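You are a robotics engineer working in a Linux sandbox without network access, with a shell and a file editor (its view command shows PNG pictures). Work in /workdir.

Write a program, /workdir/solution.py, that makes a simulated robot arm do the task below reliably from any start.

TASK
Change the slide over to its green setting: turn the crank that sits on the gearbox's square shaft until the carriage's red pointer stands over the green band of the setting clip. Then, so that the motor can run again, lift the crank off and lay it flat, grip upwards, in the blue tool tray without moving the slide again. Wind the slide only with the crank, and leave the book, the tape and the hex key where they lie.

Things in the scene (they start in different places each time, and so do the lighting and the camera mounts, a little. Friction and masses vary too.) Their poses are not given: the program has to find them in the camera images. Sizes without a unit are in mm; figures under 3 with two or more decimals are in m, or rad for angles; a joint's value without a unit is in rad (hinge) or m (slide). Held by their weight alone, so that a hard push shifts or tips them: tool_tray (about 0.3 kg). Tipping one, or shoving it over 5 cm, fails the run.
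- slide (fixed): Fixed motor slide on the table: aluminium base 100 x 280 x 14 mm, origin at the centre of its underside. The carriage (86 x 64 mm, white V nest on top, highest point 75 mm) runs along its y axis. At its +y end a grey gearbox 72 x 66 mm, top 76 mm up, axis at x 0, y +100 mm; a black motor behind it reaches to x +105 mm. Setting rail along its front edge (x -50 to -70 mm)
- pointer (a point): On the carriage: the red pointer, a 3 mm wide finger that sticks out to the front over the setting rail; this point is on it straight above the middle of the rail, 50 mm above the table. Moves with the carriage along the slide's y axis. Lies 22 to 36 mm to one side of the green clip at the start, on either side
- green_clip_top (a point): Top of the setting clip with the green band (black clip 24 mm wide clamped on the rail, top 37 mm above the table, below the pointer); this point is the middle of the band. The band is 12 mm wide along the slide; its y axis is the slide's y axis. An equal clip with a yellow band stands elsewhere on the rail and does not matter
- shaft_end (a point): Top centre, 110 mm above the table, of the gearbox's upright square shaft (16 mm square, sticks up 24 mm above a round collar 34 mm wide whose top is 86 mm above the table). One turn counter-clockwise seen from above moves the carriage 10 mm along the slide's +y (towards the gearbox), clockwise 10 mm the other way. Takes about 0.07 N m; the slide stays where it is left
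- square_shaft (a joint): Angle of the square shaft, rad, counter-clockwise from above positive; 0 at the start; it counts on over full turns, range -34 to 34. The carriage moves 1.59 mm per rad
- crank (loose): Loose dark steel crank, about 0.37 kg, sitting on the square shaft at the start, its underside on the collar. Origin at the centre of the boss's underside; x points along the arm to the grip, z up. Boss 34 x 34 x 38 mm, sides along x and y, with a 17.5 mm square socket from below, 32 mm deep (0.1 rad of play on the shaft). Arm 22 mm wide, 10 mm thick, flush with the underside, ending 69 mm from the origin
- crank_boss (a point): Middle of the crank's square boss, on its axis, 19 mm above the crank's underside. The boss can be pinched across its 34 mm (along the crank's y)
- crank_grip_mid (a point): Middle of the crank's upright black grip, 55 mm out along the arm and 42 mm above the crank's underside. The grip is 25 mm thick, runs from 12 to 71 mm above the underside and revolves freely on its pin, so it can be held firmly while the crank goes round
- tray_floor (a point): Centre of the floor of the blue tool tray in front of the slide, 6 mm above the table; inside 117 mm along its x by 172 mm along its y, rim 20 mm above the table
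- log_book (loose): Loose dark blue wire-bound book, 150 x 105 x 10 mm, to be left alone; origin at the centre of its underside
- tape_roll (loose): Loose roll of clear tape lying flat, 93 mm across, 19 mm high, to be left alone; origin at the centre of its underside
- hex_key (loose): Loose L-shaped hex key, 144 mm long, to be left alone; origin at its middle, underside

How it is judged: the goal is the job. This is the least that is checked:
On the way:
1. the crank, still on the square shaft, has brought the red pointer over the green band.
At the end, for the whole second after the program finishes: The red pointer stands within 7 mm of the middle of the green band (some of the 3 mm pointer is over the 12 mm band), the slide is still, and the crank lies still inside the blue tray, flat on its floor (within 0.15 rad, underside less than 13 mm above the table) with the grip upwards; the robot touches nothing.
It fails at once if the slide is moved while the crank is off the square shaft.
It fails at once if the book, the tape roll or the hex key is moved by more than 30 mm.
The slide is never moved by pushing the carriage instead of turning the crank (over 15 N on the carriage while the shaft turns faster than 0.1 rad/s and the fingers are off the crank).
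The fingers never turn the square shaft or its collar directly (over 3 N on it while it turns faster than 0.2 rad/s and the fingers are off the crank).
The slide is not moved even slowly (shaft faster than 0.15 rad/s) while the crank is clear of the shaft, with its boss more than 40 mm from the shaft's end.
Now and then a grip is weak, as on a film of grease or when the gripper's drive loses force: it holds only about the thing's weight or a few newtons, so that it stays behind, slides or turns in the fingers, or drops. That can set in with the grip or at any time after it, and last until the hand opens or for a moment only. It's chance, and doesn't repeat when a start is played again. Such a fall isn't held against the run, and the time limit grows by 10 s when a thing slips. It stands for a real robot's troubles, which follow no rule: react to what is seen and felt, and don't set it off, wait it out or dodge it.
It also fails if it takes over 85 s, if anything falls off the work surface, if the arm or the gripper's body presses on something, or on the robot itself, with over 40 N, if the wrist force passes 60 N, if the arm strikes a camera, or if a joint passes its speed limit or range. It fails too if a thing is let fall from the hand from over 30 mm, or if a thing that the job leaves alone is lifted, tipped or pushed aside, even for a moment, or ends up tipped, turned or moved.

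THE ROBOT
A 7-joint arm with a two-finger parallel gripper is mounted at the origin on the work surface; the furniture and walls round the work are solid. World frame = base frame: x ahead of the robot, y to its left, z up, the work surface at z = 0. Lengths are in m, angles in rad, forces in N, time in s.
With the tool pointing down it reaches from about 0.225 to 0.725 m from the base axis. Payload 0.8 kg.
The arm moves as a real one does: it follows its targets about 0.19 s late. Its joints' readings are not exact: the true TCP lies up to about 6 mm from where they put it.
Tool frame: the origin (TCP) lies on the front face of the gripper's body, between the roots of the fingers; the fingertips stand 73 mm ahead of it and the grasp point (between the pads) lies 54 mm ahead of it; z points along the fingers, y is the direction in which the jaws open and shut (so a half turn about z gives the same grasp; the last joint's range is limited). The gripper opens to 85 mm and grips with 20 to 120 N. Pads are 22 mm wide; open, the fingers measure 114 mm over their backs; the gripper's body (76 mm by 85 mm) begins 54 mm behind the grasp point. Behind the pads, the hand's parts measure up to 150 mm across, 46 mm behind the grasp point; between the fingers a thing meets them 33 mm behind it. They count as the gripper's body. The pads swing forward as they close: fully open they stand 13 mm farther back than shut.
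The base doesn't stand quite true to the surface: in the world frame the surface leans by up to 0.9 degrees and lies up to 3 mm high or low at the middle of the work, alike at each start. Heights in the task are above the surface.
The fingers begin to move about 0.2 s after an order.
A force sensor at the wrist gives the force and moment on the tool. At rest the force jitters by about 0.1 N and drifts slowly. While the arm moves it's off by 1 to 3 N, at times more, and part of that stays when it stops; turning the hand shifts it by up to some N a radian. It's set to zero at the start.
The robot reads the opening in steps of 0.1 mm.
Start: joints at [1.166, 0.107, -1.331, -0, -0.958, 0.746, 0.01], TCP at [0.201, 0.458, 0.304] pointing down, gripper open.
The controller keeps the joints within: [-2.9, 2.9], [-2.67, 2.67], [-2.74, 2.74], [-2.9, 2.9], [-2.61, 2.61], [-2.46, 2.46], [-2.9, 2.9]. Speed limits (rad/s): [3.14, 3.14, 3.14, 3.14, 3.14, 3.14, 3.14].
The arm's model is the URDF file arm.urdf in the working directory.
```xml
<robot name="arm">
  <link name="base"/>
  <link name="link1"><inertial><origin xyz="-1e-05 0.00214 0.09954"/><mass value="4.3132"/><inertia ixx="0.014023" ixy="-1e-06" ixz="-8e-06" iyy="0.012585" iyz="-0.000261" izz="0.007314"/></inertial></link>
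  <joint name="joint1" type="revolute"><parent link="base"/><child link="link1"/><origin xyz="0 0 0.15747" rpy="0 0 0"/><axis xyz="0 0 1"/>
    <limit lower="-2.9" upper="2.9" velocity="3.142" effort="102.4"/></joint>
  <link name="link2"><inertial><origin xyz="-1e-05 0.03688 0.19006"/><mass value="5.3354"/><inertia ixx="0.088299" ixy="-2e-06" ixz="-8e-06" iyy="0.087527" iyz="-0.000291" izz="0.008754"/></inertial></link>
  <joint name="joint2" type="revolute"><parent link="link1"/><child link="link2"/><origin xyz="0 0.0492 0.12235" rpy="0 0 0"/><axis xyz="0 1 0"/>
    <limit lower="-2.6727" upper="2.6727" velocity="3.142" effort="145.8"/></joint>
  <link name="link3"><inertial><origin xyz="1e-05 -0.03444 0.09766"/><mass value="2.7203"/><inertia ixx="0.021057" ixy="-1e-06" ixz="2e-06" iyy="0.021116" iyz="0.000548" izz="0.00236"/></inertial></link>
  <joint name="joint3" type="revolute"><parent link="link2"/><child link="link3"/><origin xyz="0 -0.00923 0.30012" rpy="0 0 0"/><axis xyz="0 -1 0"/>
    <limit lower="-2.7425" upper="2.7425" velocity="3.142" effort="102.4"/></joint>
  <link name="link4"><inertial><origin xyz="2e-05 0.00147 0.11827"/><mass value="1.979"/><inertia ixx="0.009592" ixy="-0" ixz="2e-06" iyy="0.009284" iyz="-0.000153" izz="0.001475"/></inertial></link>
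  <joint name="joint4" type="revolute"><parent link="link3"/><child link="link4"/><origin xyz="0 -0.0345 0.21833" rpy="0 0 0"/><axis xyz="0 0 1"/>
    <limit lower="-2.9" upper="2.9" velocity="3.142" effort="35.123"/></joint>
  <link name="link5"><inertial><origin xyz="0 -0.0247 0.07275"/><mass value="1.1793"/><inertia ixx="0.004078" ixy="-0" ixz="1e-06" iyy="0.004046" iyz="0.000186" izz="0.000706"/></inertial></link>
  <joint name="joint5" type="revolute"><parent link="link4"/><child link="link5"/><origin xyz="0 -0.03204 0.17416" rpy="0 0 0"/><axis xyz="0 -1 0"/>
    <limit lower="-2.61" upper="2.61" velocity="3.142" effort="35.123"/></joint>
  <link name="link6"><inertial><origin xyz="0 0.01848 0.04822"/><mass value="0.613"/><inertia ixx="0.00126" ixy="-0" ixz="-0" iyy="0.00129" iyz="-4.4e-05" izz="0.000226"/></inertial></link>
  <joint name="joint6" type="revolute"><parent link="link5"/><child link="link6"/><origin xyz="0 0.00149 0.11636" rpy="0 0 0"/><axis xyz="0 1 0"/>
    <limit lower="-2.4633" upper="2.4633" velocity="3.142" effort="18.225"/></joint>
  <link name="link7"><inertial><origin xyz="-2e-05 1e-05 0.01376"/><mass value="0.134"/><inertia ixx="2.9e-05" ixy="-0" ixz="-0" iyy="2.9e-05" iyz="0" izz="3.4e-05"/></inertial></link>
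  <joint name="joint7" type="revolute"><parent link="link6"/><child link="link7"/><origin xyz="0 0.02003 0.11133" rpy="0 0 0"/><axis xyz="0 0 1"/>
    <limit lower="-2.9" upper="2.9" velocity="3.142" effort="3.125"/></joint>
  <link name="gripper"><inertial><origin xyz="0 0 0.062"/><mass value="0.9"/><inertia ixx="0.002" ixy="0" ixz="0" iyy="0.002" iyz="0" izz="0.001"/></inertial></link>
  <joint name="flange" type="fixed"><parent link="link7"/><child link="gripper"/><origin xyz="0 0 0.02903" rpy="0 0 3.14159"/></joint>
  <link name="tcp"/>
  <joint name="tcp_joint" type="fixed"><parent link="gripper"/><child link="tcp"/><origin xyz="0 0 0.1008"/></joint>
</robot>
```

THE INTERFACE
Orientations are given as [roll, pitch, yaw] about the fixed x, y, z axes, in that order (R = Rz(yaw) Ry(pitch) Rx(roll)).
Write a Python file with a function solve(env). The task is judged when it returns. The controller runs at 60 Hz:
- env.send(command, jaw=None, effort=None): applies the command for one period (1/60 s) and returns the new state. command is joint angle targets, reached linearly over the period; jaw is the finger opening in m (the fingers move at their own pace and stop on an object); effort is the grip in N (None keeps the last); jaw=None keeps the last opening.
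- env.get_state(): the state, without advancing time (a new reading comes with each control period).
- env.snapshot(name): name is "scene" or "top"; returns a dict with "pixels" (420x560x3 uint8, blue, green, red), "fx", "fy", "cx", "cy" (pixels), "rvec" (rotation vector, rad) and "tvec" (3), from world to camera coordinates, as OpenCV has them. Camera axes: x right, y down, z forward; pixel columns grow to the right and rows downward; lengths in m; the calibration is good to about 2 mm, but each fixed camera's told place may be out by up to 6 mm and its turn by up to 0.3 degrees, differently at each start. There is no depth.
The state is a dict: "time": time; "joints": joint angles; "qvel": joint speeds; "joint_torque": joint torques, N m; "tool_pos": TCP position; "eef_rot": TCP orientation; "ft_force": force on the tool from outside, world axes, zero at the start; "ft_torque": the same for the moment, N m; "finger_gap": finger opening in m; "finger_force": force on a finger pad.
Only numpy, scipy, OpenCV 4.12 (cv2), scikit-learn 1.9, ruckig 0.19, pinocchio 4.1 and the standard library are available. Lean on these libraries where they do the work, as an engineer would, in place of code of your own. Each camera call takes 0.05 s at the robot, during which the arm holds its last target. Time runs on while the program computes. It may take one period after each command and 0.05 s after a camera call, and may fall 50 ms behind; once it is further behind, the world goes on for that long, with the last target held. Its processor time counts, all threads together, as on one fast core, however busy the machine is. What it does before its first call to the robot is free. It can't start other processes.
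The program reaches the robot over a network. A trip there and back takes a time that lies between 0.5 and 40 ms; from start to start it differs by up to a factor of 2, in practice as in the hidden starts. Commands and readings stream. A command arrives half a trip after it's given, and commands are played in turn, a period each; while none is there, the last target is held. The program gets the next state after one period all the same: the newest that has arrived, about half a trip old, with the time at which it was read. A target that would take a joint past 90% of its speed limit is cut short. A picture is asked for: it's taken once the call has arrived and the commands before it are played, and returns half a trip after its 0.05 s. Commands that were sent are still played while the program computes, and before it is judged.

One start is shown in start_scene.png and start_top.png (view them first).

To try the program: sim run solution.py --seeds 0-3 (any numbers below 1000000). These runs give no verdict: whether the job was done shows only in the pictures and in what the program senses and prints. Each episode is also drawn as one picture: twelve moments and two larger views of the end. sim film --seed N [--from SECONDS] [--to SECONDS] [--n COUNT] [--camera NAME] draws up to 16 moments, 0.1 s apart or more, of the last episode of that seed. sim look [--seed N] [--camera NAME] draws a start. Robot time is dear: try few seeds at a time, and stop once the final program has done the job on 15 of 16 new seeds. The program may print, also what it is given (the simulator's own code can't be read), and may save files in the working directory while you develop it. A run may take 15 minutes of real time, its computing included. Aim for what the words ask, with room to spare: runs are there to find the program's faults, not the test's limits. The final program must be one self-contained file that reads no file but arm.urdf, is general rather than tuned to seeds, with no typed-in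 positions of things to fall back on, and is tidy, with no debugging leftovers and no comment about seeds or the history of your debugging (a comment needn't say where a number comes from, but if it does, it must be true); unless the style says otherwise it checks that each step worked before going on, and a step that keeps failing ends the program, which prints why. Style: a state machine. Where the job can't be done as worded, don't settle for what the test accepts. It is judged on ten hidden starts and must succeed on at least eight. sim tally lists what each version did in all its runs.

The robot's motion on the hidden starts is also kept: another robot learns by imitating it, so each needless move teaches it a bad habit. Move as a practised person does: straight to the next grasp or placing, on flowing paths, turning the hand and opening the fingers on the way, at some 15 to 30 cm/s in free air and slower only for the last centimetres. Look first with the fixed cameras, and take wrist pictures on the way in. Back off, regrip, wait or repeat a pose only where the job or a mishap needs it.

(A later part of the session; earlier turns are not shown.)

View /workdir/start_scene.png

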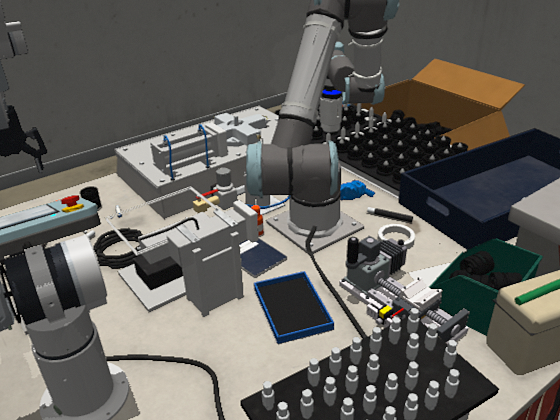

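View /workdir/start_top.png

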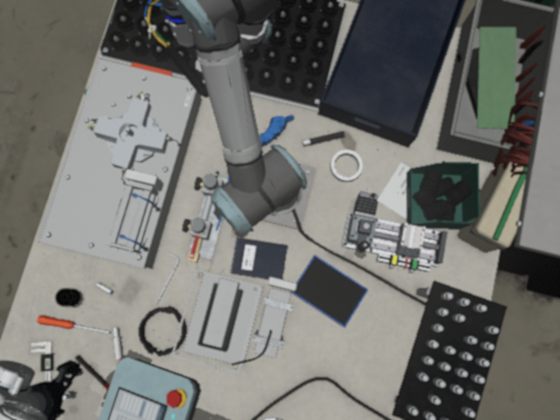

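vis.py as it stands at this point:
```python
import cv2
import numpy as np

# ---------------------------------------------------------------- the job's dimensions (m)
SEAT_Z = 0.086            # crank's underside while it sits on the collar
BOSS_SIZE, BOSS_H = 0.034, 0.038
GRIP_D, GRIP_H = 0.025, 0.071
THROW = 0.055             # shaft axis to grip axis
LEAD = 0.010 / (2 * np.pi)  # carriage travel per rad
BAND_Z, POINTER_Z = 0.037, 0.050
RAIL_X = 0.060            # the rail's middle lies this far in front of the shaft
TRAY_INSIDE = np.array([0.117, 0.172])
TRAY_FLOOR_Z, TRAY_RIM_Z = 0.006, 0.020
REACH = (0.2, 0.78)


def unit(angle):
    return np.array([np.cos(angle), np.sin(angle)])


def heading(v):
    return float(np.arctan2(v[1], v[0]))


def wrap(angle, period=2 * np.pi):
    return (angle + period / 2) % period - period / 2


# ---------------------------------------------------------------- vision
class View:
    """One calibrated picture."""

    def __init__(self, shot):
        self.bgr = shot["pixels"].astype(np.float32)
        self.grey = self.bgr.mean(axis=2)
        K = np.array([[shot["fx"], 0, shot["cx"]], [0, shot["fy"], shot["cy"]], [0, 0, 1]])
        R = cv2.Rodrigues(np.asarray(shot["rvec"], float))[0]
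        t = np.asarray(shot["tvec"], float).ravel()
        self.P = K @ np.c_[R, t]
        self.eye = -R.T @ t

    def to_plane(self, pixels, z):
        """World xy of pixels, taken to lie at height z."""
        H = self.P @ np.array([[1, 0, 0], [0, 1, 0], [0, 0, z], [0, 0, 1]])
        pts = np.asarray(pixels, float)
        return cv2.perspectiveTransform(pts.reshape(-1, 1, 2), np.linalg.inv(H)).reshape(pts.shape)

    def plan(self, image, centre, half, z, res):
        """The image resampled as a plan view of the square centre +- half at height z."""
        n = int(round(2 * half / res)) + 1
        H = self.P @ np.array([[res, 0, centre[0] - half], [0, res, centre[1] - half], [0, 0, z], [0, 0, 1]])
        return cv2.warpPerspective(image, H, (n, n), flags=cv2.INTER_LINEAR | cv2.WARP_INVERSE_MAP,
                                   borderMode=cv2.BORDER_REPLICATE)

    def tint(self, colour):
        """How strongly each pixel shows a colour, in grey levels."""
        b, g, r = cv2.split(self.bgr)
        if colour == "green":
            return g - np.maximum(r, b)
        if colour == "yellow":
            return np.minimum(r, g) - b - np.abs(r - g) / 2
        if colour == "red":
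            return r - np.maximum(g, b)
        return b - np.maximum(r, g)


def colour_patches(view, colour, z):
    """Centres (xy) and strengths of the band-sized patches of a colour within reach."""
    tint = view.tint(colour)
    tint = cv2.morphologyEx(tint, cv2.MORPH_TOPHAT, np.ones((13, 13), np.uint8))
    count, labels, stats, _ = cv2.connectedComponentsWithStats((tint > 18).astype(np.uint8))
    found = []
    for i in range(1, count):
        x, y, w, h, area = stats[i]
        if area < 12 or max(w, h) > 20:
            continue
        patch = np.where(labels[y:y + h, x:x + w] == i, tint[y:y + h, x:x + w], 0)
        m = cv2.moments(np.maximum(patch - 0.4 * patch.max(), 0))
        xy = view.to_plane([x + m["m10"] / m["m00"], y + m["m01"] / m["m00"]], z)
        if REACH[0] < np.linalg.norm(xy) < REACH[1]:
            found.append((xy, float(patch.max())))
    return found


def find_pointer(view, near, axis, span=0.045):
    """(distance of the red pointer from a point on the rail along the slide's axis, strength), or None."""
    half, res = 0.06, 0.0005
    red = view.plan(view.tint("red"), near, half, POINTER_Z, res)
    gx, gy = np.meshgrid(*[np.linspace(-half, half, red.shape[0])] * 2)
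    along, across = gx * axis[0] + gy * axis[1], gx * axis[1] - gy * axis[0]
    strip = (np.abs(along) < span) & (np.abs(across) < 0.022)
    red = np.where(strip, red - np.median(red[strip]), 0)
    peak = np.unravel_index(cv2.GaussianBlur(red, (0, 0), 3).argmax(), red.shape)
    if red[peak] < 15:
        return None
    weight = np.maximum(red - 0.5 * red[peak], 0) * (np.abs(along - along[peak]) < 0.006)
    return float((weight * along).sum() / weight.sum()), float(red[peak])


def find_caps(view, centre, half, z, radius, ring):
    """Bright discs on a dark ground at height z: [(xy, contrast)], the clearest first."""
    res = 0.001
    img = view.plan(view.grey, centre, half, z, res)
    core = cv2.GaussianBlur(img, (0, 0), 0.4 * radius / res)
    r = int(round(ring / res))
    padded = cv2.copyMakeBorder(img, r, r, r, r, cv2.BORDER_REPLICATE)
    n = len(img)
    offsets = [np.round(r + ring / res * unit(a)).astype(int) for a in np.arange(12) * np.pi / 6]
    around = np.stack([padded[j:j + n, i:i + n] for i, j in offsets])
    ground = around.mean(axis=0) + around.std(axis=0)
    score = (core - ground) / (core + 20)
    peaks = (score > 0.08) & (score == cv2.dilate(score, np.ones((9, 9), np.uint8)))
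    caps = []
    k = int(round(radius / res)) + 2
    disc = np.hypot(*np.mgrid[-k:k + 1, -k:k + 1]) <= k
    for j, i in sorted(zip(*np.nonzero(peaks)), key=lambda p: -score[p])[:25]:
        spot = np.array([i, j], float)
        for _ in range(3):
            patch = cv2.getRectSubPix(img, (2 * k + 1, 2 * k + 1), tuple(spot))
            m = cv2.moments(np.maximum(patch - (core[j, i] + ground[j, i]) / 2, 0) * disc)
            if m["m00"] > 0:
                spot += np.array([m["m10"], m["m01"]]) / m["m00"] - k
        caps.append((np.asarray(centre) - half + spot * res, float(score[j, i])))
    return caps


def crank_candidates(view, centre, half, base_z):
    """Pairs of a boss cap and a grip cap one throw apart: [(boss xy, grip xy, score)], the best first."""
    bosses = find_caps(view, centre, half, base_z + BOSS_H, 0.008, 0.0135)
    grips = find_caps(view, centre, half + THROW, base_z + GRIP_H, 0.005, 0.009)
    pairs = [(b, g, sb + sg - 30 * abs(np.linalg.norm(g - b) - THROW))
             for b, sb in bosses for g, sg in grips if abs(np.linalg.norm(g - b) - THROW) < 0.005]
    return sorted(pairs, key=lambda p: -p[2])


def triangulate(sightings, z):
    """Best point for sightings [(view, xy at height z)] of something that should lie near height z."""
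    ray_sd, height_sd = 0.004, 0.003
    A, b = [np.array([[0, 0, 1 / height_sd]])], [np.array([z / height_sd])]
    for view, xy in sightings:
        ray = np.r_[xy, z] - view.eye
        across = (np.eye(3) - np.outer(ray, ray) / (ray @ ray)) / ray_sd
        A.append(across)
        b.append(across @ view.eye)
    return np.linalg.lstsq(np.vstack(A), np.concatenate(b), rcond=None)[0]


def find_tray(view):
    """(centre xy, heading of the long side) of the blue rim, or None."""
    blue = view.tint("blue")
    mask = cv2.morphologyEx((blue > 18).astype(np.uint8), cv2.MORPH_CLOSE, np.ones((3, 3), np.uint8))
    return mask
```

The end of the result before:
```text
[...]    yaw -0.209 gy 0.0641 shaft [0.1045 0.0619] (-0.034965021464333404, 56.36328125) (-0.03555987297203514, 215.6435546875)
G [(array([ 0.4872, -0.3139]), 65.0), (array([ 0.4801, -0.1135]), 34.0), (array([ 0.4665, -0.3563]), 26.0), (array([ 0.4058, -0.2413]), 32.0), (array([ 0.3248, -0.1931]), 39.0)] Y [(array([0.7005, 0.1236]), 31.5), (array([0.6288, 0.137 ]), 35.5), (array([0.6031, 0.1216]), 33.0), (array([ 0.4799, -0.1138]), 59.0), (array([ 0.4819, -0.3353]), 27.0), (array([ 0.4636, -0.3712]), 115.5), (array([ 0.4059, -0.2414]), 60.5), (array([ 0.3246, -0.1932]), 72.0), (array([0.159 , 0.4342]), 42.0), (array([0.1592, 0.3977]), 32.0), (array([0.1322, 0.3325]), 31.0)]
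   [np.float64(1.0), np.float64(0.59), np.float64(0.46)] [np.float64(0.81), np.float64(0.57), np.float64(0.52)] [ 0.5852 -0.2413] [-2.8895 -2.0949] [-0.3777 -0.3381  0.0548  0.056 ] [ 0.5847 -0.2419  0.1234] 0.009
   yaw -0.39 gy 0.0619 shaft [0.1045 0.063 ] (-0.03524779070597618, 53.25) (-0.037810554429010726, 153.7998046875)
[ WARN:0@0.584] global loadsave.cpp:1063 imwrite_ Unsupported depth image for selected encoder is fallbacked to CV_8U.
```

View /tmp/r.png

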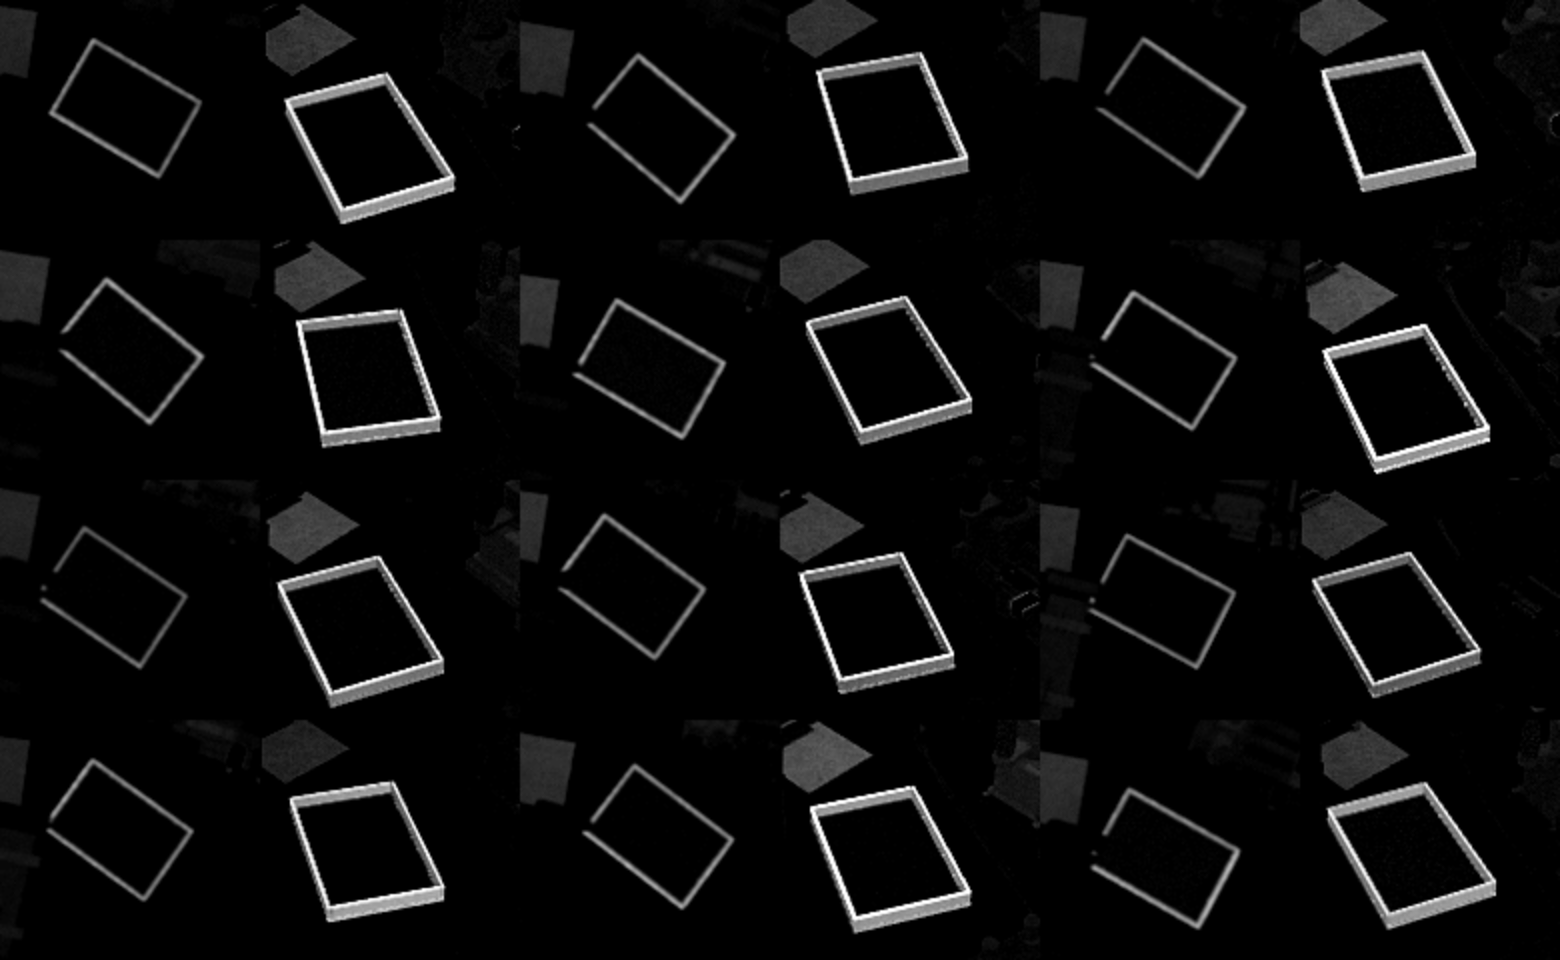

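```bash
cd /workdir; python - <<'E'
s=open('vis.py').read()
s=s.replace("return g - np.maximum(r, b)","return np.maximum(g - np.maximum(r, b), 0)").replace("return np.minimum(r, g) - b - np.abs(r - g) / 2","return np.maximum(np.minimum(r, g) - b - np.abs(r - g) / 2, 0)")
open('vis.py','w').write(s)
E
cat vis.py > exp1.py; cat >> exp1.py <<'E'
import pinocchio as pin,pickle
m=pin.buildModelFromUrdf('arm.urdf');D=m.createData();f=m.getFrameId('tcp')
def solve(env):
    s=env.get_state();q0=s['joints'].copy();S={'q':q0.copy(),'jaw':None,'eff':None};L=[];pics={}
    def ik(p,yaw):
        q=S['q'].copy();R=pin.rpy.rpyToMatrix(np.pi,0,yaw)
        for i in range(3):
            pin.framesForwardKinematics(m,D,q);e=np.r_[p+[0,0,.054]-D.oMf[f].translation,pin.log3(R@D.oMf[f].rotation.T)]
            J=pin.computeFrameJacobian(m,D,q,f,pin.LOCAL_WORLD_ALIGNED);q+=np.linalg.pinv(J)@e
        S['q']=q;return q
    def step(p,yaw,tag):
        q=ik(p,yaw);s=env.send(q,S['jaw'],S['eff']);L.append(dict(s,p=p.copy(),yaw=yaw,q=q,tag=tag,jaw=S['jaw']));S['p']=p;return s
    def go(p,T,tag,hold=0):
        a=S['p']
        for u in np.linspace(0,1,int(T*60)+1)[1:]: step(a+(p-a)*u**3*(10-15*u+6*u*u),yaw,tag)
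        for i in range(int(hold*60)):step(p,yaw,tag+'h')
    def snap(n): pics[n]=(env.snapshot('top'),env.snapshot('scene'))
    snap('start');t=View(pics['start'][0]);b,g,_=crank_candidates(t,(.6,-.24),.08,SEAT_Z)[0]
    th=heading(g-b);yw=wrap(th+np.pi/2-1.2,np.pi)+1.2;print(b,g,th,yw)
    a=s['tool_pos']-[0,0,.054];e=np.r_[g,.22];c1=a+[.1,-.15,.1];c2=np.r_[g,.40];y0=s['eef_rot'][2]
    S['jaw']=.06
    for u in np.linspace(0,1,240):
        u=u**3*(10-15*u+6*u*u);yaw=y0+(yw-y0)*u;step((1-u)**3*a+3*u*(1-u)**2*c1+3*u*u*(1-u)*c2+u**3*e,yaw,'go')
    go(e,.1,'go',.5);snap('above')
    for u in np.linspace(0,1,200):
        step(np.r_[b+THROW*unit(th+2*np.pi*u*u*(3-2*u)),.22],yaw,'air')
    go(e,.1,'air',.5)
    p=np.r_[g,SEAT_Z+.045+.019];go(p,1,'down',.5);snap('down')
    S['eff']=20
    for j in np.r_[np.linspace(.06,.02,60),[.02]*40]: S['jaw']=j;step(p,yaw,'close')
    snap('closed')
    r=np.r_[unit(th),0]
    for d in (2,4,2,0,-2,-4,0):
        go(p+r*d*1e-3,.2,f'r{d}',.4)
        if np.linalg.norm(L[-1]['ft_force'])>30:break
    go(p,.2,'back');S['eff']=40
    for u in np.linspace(0,1,400):
        s=step(np.r_[b+THROW*unit(th+2*np.pi*u*u*(3-2*u)),p[2]],yaw,'crank')
        if np.linalg.norm(s['ft_force'])>35:print('stop');break
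    go(S['p'],.1,'end',.4);snap('end')
    pickle.dump((L,pics,b,th),open('data/e1.pkl','wb'))
E
sim run exp1.py --seeds 0; python -c "import matplotlib"
```

```text
seed 0: ran (25.09 s)
  peaks (forces smoothed over 0.04 s; joint_speed as a share of its limit): {'wrist_N': 9.61, 'joint_speed': 0.38}
  printed:
    [ 0.60813377 -0.25329142] [ 0.55696146 -0.23344207] 2.7715673144227484 1.2007709876278516
seed 0 drawn, picture: /workdir/pics/film_13_0.png
1 run
Traceback (most recent call last):
  File "<string>", line 1, in <module>
    import matplotlib
ModuleNotFoundError: No module named 'matplotlib'
```

View /workdir/pics/film_13_0.png

```bash
cd /workdir; cat > /tmp/a.py <<'E'
import pickle,numpy as np,cv2
np.set_printoptions(precision=2,suppress=True,linewidth=200)
L,pics,b,th=pickle.load(open('data/e1.pkl','rb'))
for i,l in enumerate(L):
    if i%12==0:
        p=l['tool_pos']-[0,0,.054]
        print(i,l['tag'],round(l['time'],2),'err',(p-l['p'])*1e3,'rad %.1f'%(np.linalg.norm(p[:2]-b)*1e3),'F',l['ft_force'],'T',l['ft_torque'],'gap %.1f/%.1f f %.1f'%(l['finger_gap']*1e3,l['jaw']*1e3,l['finger_force']), (l['eef_rot'][1]*1e3).round(1))
r=[np.hstack([cv2.resize(pics[n][k]['pixels'][b[1]:b[3],b[0]:b[2]],None,fx=3,fy=3,interpolation=cv2.INTER_CUBIC) for n in ('above','down','closed','end')]) for k,b in ((0,(300,160,460,320)),(1,(290,160,450,340)))]
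cv2.imwrite('/tmp/r.png',np.vstack(r))
E
python /tmp/a.py
```

View /tmp/r.png

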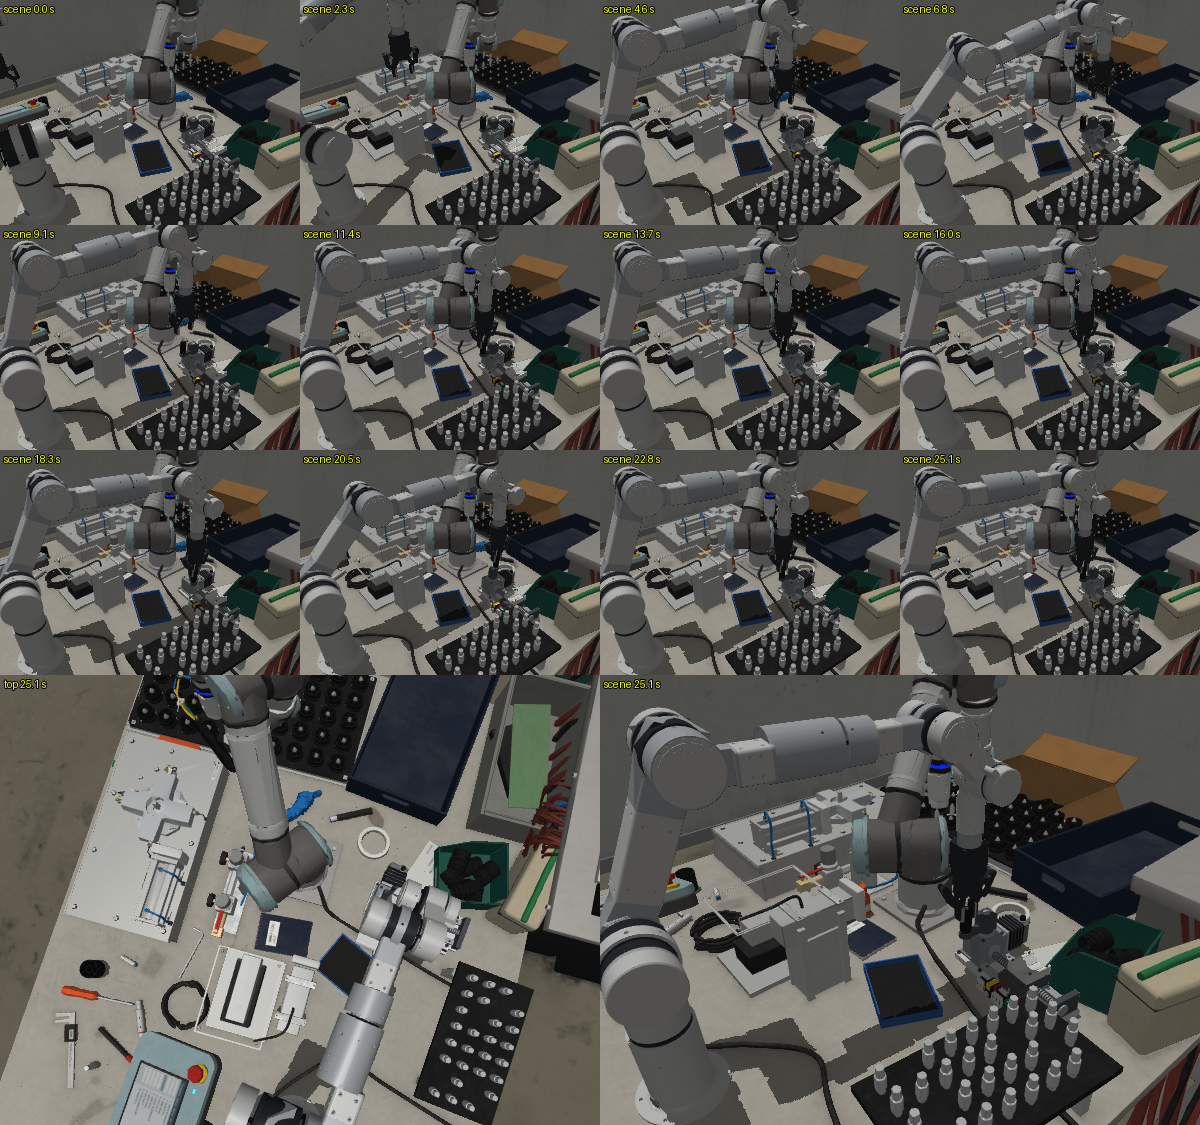

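```text
0 go 0.12 err [-0.17 -0.26 -0.66] rad 816.8 F [-0.21 -0.21 -0.6 ] T [-0.01  0.01 -0.  ] gap 85.4/60.0 f 0.0 25.0
12 go 0.33 err [-1.22 -1.19 -4.4 ] rad 815.9 F [-0.37 -0.25 -0.74] T [-0.03  0.03 -0.  ] gap 84.0/60.0 f 0.0 18.7
24 go 0.53 err [-3.1   2.86 -3.36] rad 816.2 F [-0.41  0.14 -0.58] T [-0.    0.03 -0.  ] gap 60.2/60.0 f 0.0 4.6
36 go 0.72 err [-5.37  8.47 -4.97] rad 811.6 F [-0.62 -0.1  -0.41] T [ 0.01  0.03 -0.  ] gap 60.0/60.0 f 0.0 -1.0
48 go 0.93 err [-9.45 15.53 -8.04] rad 799.5 F [-0.42  0.07 -0.85] T [0.   0.03 0.  ] gap 60.0/60.0 f 0.0 -1.2
60 go 1.12 err [-14.88  25.49 -11.05] rad 777.6 F [-0.45  0.75 -0.4 ] T [ 0.01  0.03 -0.  ] gap 60.0/60.0 f 0.0 -1.0
72 go 1.32 err [-21.21  38.3  -13.22] rad 742.6 F [-1.03  0.61 -0.55] T [0.02 0.03 0.  ] gap 60.0/60.0 f 0.0 -1.6
84 go 1.52 err [-27.78  52.67 -13.77] rad 691.7 F [-0.87  1.06  0.  ] T [0.   0.04 0.  ] gap 60.0/60.0 f 0.0 -2.8
96 go 1.73 err [-33.46  66.23 -12.36] rad 623.8 F [ 0.11  1.17 -0.52] T [0.02 0.03 0.  ] gap 60.0/60.0 f 0.0 -4.0
108 go 1.93 err [-37.85  76.05 -10.18] rad 540.7 F [ 0.49  0.59 -0.17] T [-0.01  0.04 -0.01] gap 60.0/60.0 f 0.0 -2.1
120 go 2.12 err [-40.06  80.28  -4.31] rad 448.0 F [-1.21  0.35  0.53] T [-0.02  0.03 -0.  ] gap 60.0/60.0 f 0.0 -1.5
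132 go 2.33 err [-38.21  77.7    2.21] rad 352.6 F [0.03 1.08 0.6 ] T [-0.03  0.01 -0.01] gap 60.0/60.0 f 0.0 -0.0
144 go 2.52 err [-33.29  67.77   8.88] rad 262.6 F [-1.14 -0.48 -0.1 ] T [-0.04  0.    0.  ] gap 60.0/60.0 f 0.0 1.1
156 go 2.73 err [-26.44  52.63  14.24] rad 185.9 F [ 0.63  0.37 -1.15] T [-0.05 -0.01  0.  ] gap 60.0/60.0 f 0.0 1.6
168 go 2.92 err [-19.07  35.93  17.29] rad 128.1 F [ 0.91 -0.51 -0.21] T [-0.06 -0.01 -0.  ] gap 60.0/60.0 f 0.0 1.5
180 go 3.12 err [-12.49  21.09  17.69] rad 90.6 F [ 0.09 -0.18 -0.35] T [-0.06 -0.01 -0.  ] gap 60.0/60.0 f 0.0 1.2
192 go 3.33 err [-6.94 10.37 16.15] rad 69.8 F [ 0.56 -0.85 -0.44] T [-0.05 -0.01  0.  ] gap 60.0/60.0 f 0.0 0.9
204 go 3.52 err [-1.82  3.85 15.13] rad 58.9 F [ 0.26 -0.07 -0.34] T [-0.03  0.01 -0.  ] gap 60.0/60.0 f 0.0 0.9
216 go 3.73 err [-0.68  1.25  8.76] rad 56.1 F [-0.59 -0.06 -0.39] T [-0.03  0.01  0.  ] gap 60.0/60.0 f 0.0 0.8
228 go 3.92 err [-0.12  0.19  4.1 ] rad 55.1 F [-0.33  0.18 -0.39] T [-0.02  0.01 -0.  ] gap 60.0/60.0 f 0.0 0.8
240 go 4.12 err [0.02 0.09 1.05] rad 54.9 F [-0.18 -0.06 -0.23] T [-0.02  0.02 -0.  ] gap 60.0/60.0 f 0.0 0.2
252 goh 4.33 err [ 0.06 -0.01  0.35] rad 54.8 F [-0.18  0.12 -0.25] T [-0.02  0.02  0.  ] gap 60.0/60.0 f 0.0 0.1
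264 goh 4.53 err [ 0.02 -0.01  0.12] rad 54.9 F [-0.14  0.2  -0.17] T [-0.01  0.   -0.  ] gap 60.0/60.0 f 0.0 0.0
276 air 4.83 err [ 0.12 -0.05  0.02] rad 54.9 F [-0.23  0.11 -0.19] T [-0.02  0.02 -0.  ] gap 60.0/60.0 f 0.0 0.0
288 air 5.03 err [ 1.18  3.19 -0.13] rad 54.9 F [-0.13  0.21 -0.26] T [-0.01  0.01 -0.  ] gap 60.0/60.0 f 0.0 -0.2
300 air 5.22 err [ 1.71  8.92 -0.47] rad 55.1 F [ 0.21 -0.1   0.01] T [-0.01  0.01 -0.  ] gap 60.0/60.0 f 0.0 -0.2
312 air 5.42 err [-0.73 14.2  -1.11] rad 55.1 F [-0.44  0.35 -0.44] T [-0.01  0.02 -0.  ] gap 60.0/60.0 f 0.0 -0.2
324 air 5.62 err [-6.37 17.14 -0.22] rad 54.5 F [-0.66  0.37 -0.15] T [-0.02  0.02 -0.  ] gap 60.0/60.0 f 0.0 -0.1
336 air 5.83 err [-15.05  15.59  -0.38] rad 54.3 F [-0.27 -0.36  0.02] T [-0.02  0.03 -0.  ] gap 60.0/60.0 f 0.0 -0.1
348 air 6.03 err [-23.35   7.56  -1.05] rad 54.5 F [-0.47  0.12  0.34] T [-0.04  0.03 -0.  ] gap 60.0/60.0 f 0.0 -0.1
360 air 6.22 err [-27.    -6.89  -2.08] rad 55.9 F [-0.91 -1.18  0.03] T [-0.06  0.02  0.01] gap 60.0/60.0 f 0.0 -0.0
372 air 6.42 err [-21.64 -20.6   -3.43] rad 55.0 F [-0.69 -0.46 -0.7 ] T [-0.05 -0.   -0.  ] gap 60.0/60.0 f 0.0 -0.2
384 air 6.62 err [ -8.86 -28.43  -4.23] rad 53.3 F [-0.2  -0.36 -0.28] T [-0.05 -0.01  0.  ] gap 60.0/60.0 f 0.0 -0.1
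396 air 6.83 err [  8.09 -26.2   -0.68] rad 54.0 F [ 0.77 -0.18 -0.05] T [-0.01 -0.02  0.  ] gap 60.0/60.0 f 0.0 -0.2
408 air 7.03 err [ 20.   -17.3    0.92] rad 54.6 F [ 0.23 -0.1  -0.09] T [-0.   -0.01  0.  ] gap 60.0/60.0 f 0.0 -0.4
420 air 7.22 err [24.56 -5.5   2.4 ] rad 54.6 F [ 0.09  0.51 -0.23] T [ 0.    0.01 -0.  ] gap 60.0/60.0 f 0.0 -0.6
432 air 7.42 err [22.35  5.45  3.22] rad 55.1 F [-0.56  0.87 -0.02] T [ 0.01  0.01 -0.  ] gap 60.0/60.0 f 0.0 -0.7
444 air 7.62 err [16.08 10.6   3.51] rad 54.4 F [-0.51  0.32 -0.69] T [-0.01  0.02  0.01] gap 60.0/60.0 f 0.0 -0.4
456 air 7.83 err [ 8.95 10.11  1.74] rad 54.1 F [-0.18  0.37 -0.44] T [-0.02  0.04  0.  ] gap 60.0/60.0 f 0.0 -0.1
468 air 8.03 err [3.81 6.26 0.35] rad 54.4 F [-0.27  0.06 -0.5 ] T [-0.03  0.02 -0.  ] gap 60.0/60.0 f 0.0 0.0
480 air 8.22 err [ 0.73  1.43 -0.06] rad 54.7 F [-0.34  0.02  0.04] T [-0.03  0.02  0.  ] gap 60.0/60.0 f 0.0 0.0
492 airh 8.43 err [ 0.21  0.37 -0.09] rad 54.8 F [-0.21  0.03 -0.1 ] T [-0.02  0.01 -0.  ] gap 60.0/60.0 f 0.0 -0.1
504 airh 8.62 err [ 0.13  0.21 -0.08] rad 54.8 F [-0.16 -0.02 -0.16] T [-0.02  0.01 -0.  ] gap 60.0/60.0 f 0.0 -0.1
516 down 8.82 err [0.06 0.08 0.26] rad 54.9 F [-0.21  0.09 -0.14] T [-0.02  0.01 -0.  ] gap 60.0/60.0 f 0.0 -0.1
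528 down 9.03 err [0.03 0.02 8.83] rad 54.9 F [-0.24 -0.08  0.39] T [-0.03  0.02 -0.  ] gap 60.0/60.0 f 0.0 -0.0
540 down 9.22 err [-0.09  0.06 21.37] rad 55.0 F [-0.46 -0.07 -0.08] T [-0.02  0.02 -0.  ] gap 60.0/60.0 f 0.0 0.0
552 down 9.43 err [-0.24  0.13 21.51] rad 55.2 F [-0.13  0.26  0.57] T [-0.02  0.02  0.  ] gap 60.0/60.0 f 0.0 -0.1
564 down 9.62 err [-0.33  0.18 10.88] rad 55.3 F [ 0.59  0.02 -0.15] T [-0.02  0.01 -0.  ] gap 60.0/60.0 f 0.0 -0.2
576 downh 9.82 err [-0.14  0.1   1.78] rad 55.1 F [ 0.01  0.04 -0.37] T [-0.02  0.01  0.  ] gap 60.0/60.0 f 0.0 -0.1
588 downh 10.03 err [ 0.27 -0.07  0.82] rad 54.6 F [-0.25  0.08 -0.21] T [-0.03  0.01  0.  ] gap 60.0/60.0 f 0.0 -0.1
600 downh 10.22 err [ 0.11 -0.01  0.29] rad 54.8 F [-0.27  0.12  0.04] T [-0.02  0.01 -0.  ] gap 60.0/60.0 f 0.0 -0.1
612 close 10.53 err [0.04 0.02 0.05] rad 54.9 F [-0.11  0.05 -0.02] T [-0.02  0.02 -0.  ] gap 60.0/53.2 f 0.0 -0.1
624 close 10.73 err [0.03 0.02 0.02] rad 54.9 F [-0.16  0.   -0.15] T [-0.02  0.01  0.  ] gap 53.5/45.1 f 0.0 -0.1
636 close 10.93 err [ 0.02  0.03 -0.01] rad 54.9 F [-0.11 -0.01 -0.05] T [-0.02  0.01  0.  ] gap 45.4/36.9 f 0.0 -0.1
648 close 11.13 err [0.03 0.03 0.  ] rad 54.9 F [-0.11 -0.07 -0.07] T [-0.02  0.01  0.  ] gap 37.3/28.8 f 0.0 -0.1
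660 close 11.33 err [0.03 0.03 0.  ] rad 54.9 F [-0.19  0.03 -0.03] T [-0.01  0.02 -0.  ] gap 29.1/20.7 f 0.0 -0.1
672 close 11.53 err [-0.27  0.15  0.1 ] rad 55.2 F [-1.02  0.31  0.78] T [ 0.04  0.15 -0.  ] gap 23.9/20.0 f 19.9 -0.1
684 close 11.73 err [-0.27  0.14  0.1 ] rad 55.2 F [-0.87  0.43  0.91] T [ 0.04  0.17 -0.01] gap 23.9/20.0 f 19.9 -0.1
696 close 11.93 err [-0.27  0.15  0.1 ] rad 55.2 F [-0.89  0.41  0.94] T [ 0.04  0.18 -0.  ] gap 23.9/20.0 f 19.9 -0.1
708 r2 12.23 err [ 0.95 -0.33  0.1 ] rad 55.2 F [-0.92  0.48  0.89] T [ 0.04  0.18 -0.01] gap 23.9/20.0 f 19.9 -0.1
720 r2h 12.43 err [ 1.2  -0.43 -0.18] rad 55.6 F [-0.87  0.43  2.48] T [ 0.    0.07 -0.01] gap 23.9/20.0 f 20.0 -0.0
732 r2h 12.63 err [ 0.99 -0.35 -0.22] rad 55.8 F [0.2  0.03 1.55] T [-0.07 -0.12 -0.  ] gap 23.9/20.0 f 19.9 -0.0
744 r4 12.83 err [ 1.99 -0.72 -0.21] rad 56.1 F [ 0.92 -0.24  0.75] T [-0.12 -0.25 -0.  ] gap 23.9/20.0 f 19.9 -0.0
756 r4h 13.03 err [ 2.22 -0.75 -0.2 ] rad 56.5 F [ 3.55 -1.12 -1.56] T [-0.26 -0.74 -0.  ] gap 23.9/20.0 f 19.7 -0.2
768 r4h 13.23 err [ 2.08 -0.57 -0.17] rad 56.7 F [ 5.36 -1.53 -3.09] T [-0.34 -1.09  0.  ] gap 23.9/20.0 f 19.8 -0.4
780 r2 13.43 err [ 0.84 -0.09 -0.17] rad 56.8 F [ 5.33 -1.57 -3.07] T [-0.36 -1.11  0.01] gap 23.9/20.0 f 19.8 -0.4
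792 r2h 13.63 err [ 0.3   0.11 -0.18] rad 56.7 F [ 4.89 -1.43 -2.32] T [-0.32 -1.03  0.  ] gap 23.9/20.0 f 19.8 -0.4
804 r2h 13.83 err [ 0.43  0.04 -0.13] rad 56.5 F [ 4.76 -1.51 -2.44] T [-0.32 -1.03  0.01] gap 23.9/20.0 f 19.8 -0.4
816 r0 14.03 err [-0.74  0.49 -0.1 ] rad 56.4 F [ 4.77 -1.36 -2.44] T [-0.32 -1.04  0.  ] gap 23.9/20.0 f 19.8 -0.4
828 r0h 14.23 err [-1.01  0.55 -0.02] rad 56.0 F [ 3.71 -1.06 -1.46] T [-0.25 -0.85  0.01] gap 23.9/20.0 f 19.9 -0.4
840 r0h 14.43 err [-0.78  0.48  0.02] rad 55.8 F [ 2.8  -0.73 -0.84] T [-0.18 -0.66  0.  ] gap 23.9/20.0 f 20.0 -0.5
852 r-2 14.63 err [-1.92  0.91  0.04] rad 55.7 F [ 2.1  -0.41 -0.16] T [-0.13 -0.52  0.01] gap 23.9/20.0 f 20.0 -0.5
864 r-2h 14.83 err [-2.21  0.74  0.09] rad 55.2 F [-0.28  0.4   1.9 ] T [ 0.02 -0.07 -0.  ] gap 23.9/20.0 f 20.2 0.2
876 r-2h 15.03 err [-1.87  0.4   0.1 ] rad 54.8 F [-1.6   0.58  3.16] T [ 0.07  0.25 -0.  ] gap 23.9/20.0 f 20.3 0.5
888 r-4 15.23 err [-3.01  0.85  0.08] rad 54.7 F [-2.92  1.08  4.14] T [ 0.18  0.52 -0.01] gap 23.9/20.0 f 20.4 0.5
900 r-4h 15.43 err [-3.23  0.97  0.12] rad 54.2 F [-5.79  2.54  6.7 ] T [ 0.45  1.08 -0.02] gap 23.9/20.0 f 20.7 0.4
912 r-4h 15.63 err [-3.11  0.92  0.13] rad 54.1 F [-6.09  2.65  6.9 ] T [ 0.47  1.13 -0.01] gap 23.9/20.0 f 20.7 0.3
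924 r0 15.83 err [-0.66 -0.02  0.13] rad 54.1 F [-6.14  2.72  6.96] T [ 0.48  1.13 -0.01] gap 23.9/20.0 f 20.7 0.3
936 r0h 16.03 err [ 0.22 -0.35  0.11] rad 54.6 F [-4.53  1.99  5.22] T [ 0.35  0.88 -0.01] gap 23.9/20.0 f 20.5 0.4
948 r0h 16.23 err [-0.11 -0.19 -0.01] rad 54.9 F [-4.36  2.05  5.07] T [ 0.36  0.84 -0.01] gap 23.9/20.0 f 20.5 0.4
960 back 16.43 err [-0.2  -0.17 -0.03] rad 55.0 F [-4.46  1.86  5.05] T [ 0.35  0.84 -0.01] gap 23.9/20.0 f 20.5 0.4
972 crank 16.63 err [-0.05  0.05  0.06] rad 55.1 F [-4.44  2.1   5.43] T [ 0.38  0.85 -0.01] gap 23.0/20.0 f 40.5 0.4
984 crank 16.83 err [0.53 1.71 0.07] rad 55.1 F [-4.28  2.37  5.13] T [ 0.41  0.82 -0.01] gap 23.0/20.0 f 40.4 0.3
996 crank 17.03 err [0.89 3.62 0.07] rad 55.2 F [-4.26  2.72  5.6 ] T [ 0.55  0.81 -0.01] gap 23.0/20.0 f 40.4 -0.1
1008 crank 17.23 err [0.85 5.21 0.04] rad 55.3 F [-3.55  2.25  4.72] T [ 0.45  0.71 -0.  ] gap 23.0/20.0 f 40.4 0.0
1020 crank 17.43 err [ 0.29  6.07 -0.01] rad 55.4 F [-3.7   1.91  4.4 ] T [ 0.38  0.68 -0.  ] gap 23.0/20.0 f 40.4 0.3
1032 crank 17.63 err [-0.52  6.81 -0.06] rad 55.3 F [-3.94  2.04  4.5 ] T [ 0.29  0.76 -0.01] gap 23.0/20.0 f 40.4 0.7
1044 crank 17.83 err [-1.75  7.53 -0.09] rad 55.3 F [-4.14  1.28  4.97] T [ 0.2   0.82 -0.01] gap 23.0/20.0 f 40.4 1.1
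1056 crank 18.03 err [-3.4   7.92 -0.13] rad 55.3 F [-4.43  0.35  4.73] T [ 0.06  0.83 -0.  ] gap 23.0/20.0 f 40.4 1.6
1068 crank 18.23 err [-5.44  7.93 -0.18] rad 55.4 F [-4.62 -0.96  4.19] T [-0.08  0.86  0.01] gap 23.0/20.0 f 40.4 1.5
1080 crank 18.43 err [-7.59  7.16 -0.2 ] rad 55.4 F [-4.44 -1.19  4.34] T [-0.24  0.84  0.  ] gap 23.0/20.0 f 40.3 1.4
1092 crank 18.63 err [-9.61  5.62 -0.19] rad 55.3 F [-3.88 -1.7   3.51] T [-0.39  0.78  0.01] gap 23.0/20.0 f 40.3 1.3
1104 crank 18.83 err [-11.25   3.37  -0.2 ] rad 55.3 F [-3.16 -2.03  3.46] T [-0.52  0.67  0.01] gap 23.0/20.0 f 40.3 1.0
1116 crank 19.03 err [-12.22   0.22  -0.32] rad 55.5 F [-2.23 -1.98  3.28] T [-0.36  0.49  0.01] gap 23.0/20.0 f 40.3 -0.7
1128 crank 19.23 err [-12.11  -3.07  -0.42] rad 55.5 F [-2.08 -1.51  3.79] T [-0.29  0.42  0.01] gap 23.0/20.0 f 40.3 -1.4
1140 crank 19.43 err [-11.4   -6.33  -0.41] rad 55.3 F [-1.18 -1.86  3.53] T [-0.35  0.33  0.01] gap 23.0/20.0 f 40.4 -1.6
1152 crank 19.63 err [-9.46 -9.2  -0.34] rad 55.1 F [-0.48 -1.96  3.02] T [-0.44  0.17  0.01] gap 23.0/20.0 f 40.3 -1.7
1164 crank 19.83 err [ -6.74 -11.64  -0.32] rad 55.0 F [ 0.09 -2.59  2.03] T [-0.44  0.01  0.01] gap 23.0/20.0 f 40.2 -1.1
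1176 crank 20.03 err [ -3.25 -13.06  -0.26] rad 55.0 F [ 1.01 -2.18  1.72] T [-0.39 -0.14  0.01] gap 23.0/20.0 f 40.1 -0.9
1188 crank 20.23 err [  0.7  -13.69  -0.29] rad 55.2 F [ 0.21 -1.73  1.86] T [-0.3  -0.04  0.01] gap 23.0/20.0 f 40.1 -0.6
1200 crank 20.43 err [  4.38 -12.86  -0.17] rad 55.2 F [ 1.09 -1.04  1.41] T [-0.26 -0.18  0.01] gap 23.0/20.0 f 40.1 -0.8
1212 crank 20.63 err [  7.58 -10.96  -0.03] rad 55.2 F [ 1.65 -1.15  0.22] T [-0.18 -0.29  0.02] gap 23.0/20.0 f 40.0 -0.9
1224 crank 20.83 err [ 9.99 -8.34  0.12] rad 55.3 F [ 1.61 -0.3   0.31] T [-0.08 -0.35  0.01] gap 23.0/20.0 f 39.9 -1.1
1236 crank 21.03 err [11.37 -5.19  0.21] rad 55.4 F [ 1.31  0.06 -0.39] T [-0.04 -0.32  0.  ] gap 23.0/20.0 f 39.9 -1.1
1248 crank 21.23 err [11.73 -2.07  0.29] rad 55.4 F [ 2.   -0.11 -0.61] T [-0.03 -0.29  0.01] gap 23.0/20.0 f 39.9 -1.1
1260 crank 21.43 err [11.64  0.85  0.3 ] rad 55.6 F [ 1.22 -0.08 -0.77] T [-0.1  -0.26  0.  ] gap 23.0/20.0 f 39.9 -0.1
1272 crank 21.63 err [10.56  3.07  0.39] rad 55.5 F [ 1.34  0.75 -0.71] T [ 0.09 -0.26 -0.  ] gap 23.0/20.0 f 39.9 -0.6
1284 crank 21.83 err [8.9  4.64 0.41] rad 55.4 F [1.43 1.58 0.13] T [ 0.24 -0.18  0.  ] gap 23.0/20.0 f 39.9 -1.0
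1296 crank 22.03 err [7.05 5.51 0.38] rad 55.4 F [0.26 2.1  0.94] T [ 0.35 -0.09 -0.  ] gap 23.0/20.0 f 40.0 -1.0
1308 crank 22.23 err [5.15 5.61 0.33] rad 55.3 F [-0.47  2.14  1.69] T [ 0.41  0.02 -0.  ] gap 23.0/20.0 f 40.1 -0.4
1320 crank 22.43 err [3.54 5.2  0.27] rad 55.3 F [-0.72  2.74  2.18] T [ 0.44  0.13 -0.01] gap 23.0/20.0 f 40.1 -0.1
1332 crank 22.63 err [2.24 4.37 0.22] rad 55.3 F [-1.61  2.21  2.74] T [ 0.45  0.23 -0.  ] gap 23.0/20.0 f 40.2 0.2
1344 crank 22.83 err [1.24 3.24 0.18] rad 55.3 F [-1.48  2.76  3.18] T [ 0.45  0.33 -0.01] gap 23.0/20.0 f 40.3 0.3
1356 crank 23.03 err [0.46 1.9  0.14] rad 55.3 F [-2.31  2.36  3.86] T [ 0.44  0.4  -0.  ] gap 23.0/20.0 f 40.3 0.4
1368 end 23.23 err [-0.16  0.45  0.13] rad 55.3 F [-2.5   2.46  4.11] T [ 0.44  0.46 -0.01] gap 23.0/20.0 f 40.3 0.5
1380 endh 23.43 err [-0.32  0.04  0.11] rad 55.3 F [-2.53  2.53  4.2 ] T [ 0.45  0.48 -0.01] gap 23.0/20.0 f 40.4 0.5
1392 endh 23.63 err [-0.33  0.01  0.12] rad 55.3 F [-2.63  2.49  4.33] T [ 0.45  0.51 -0.01] gap 23.0/20.0 f 40.4 0.5
```

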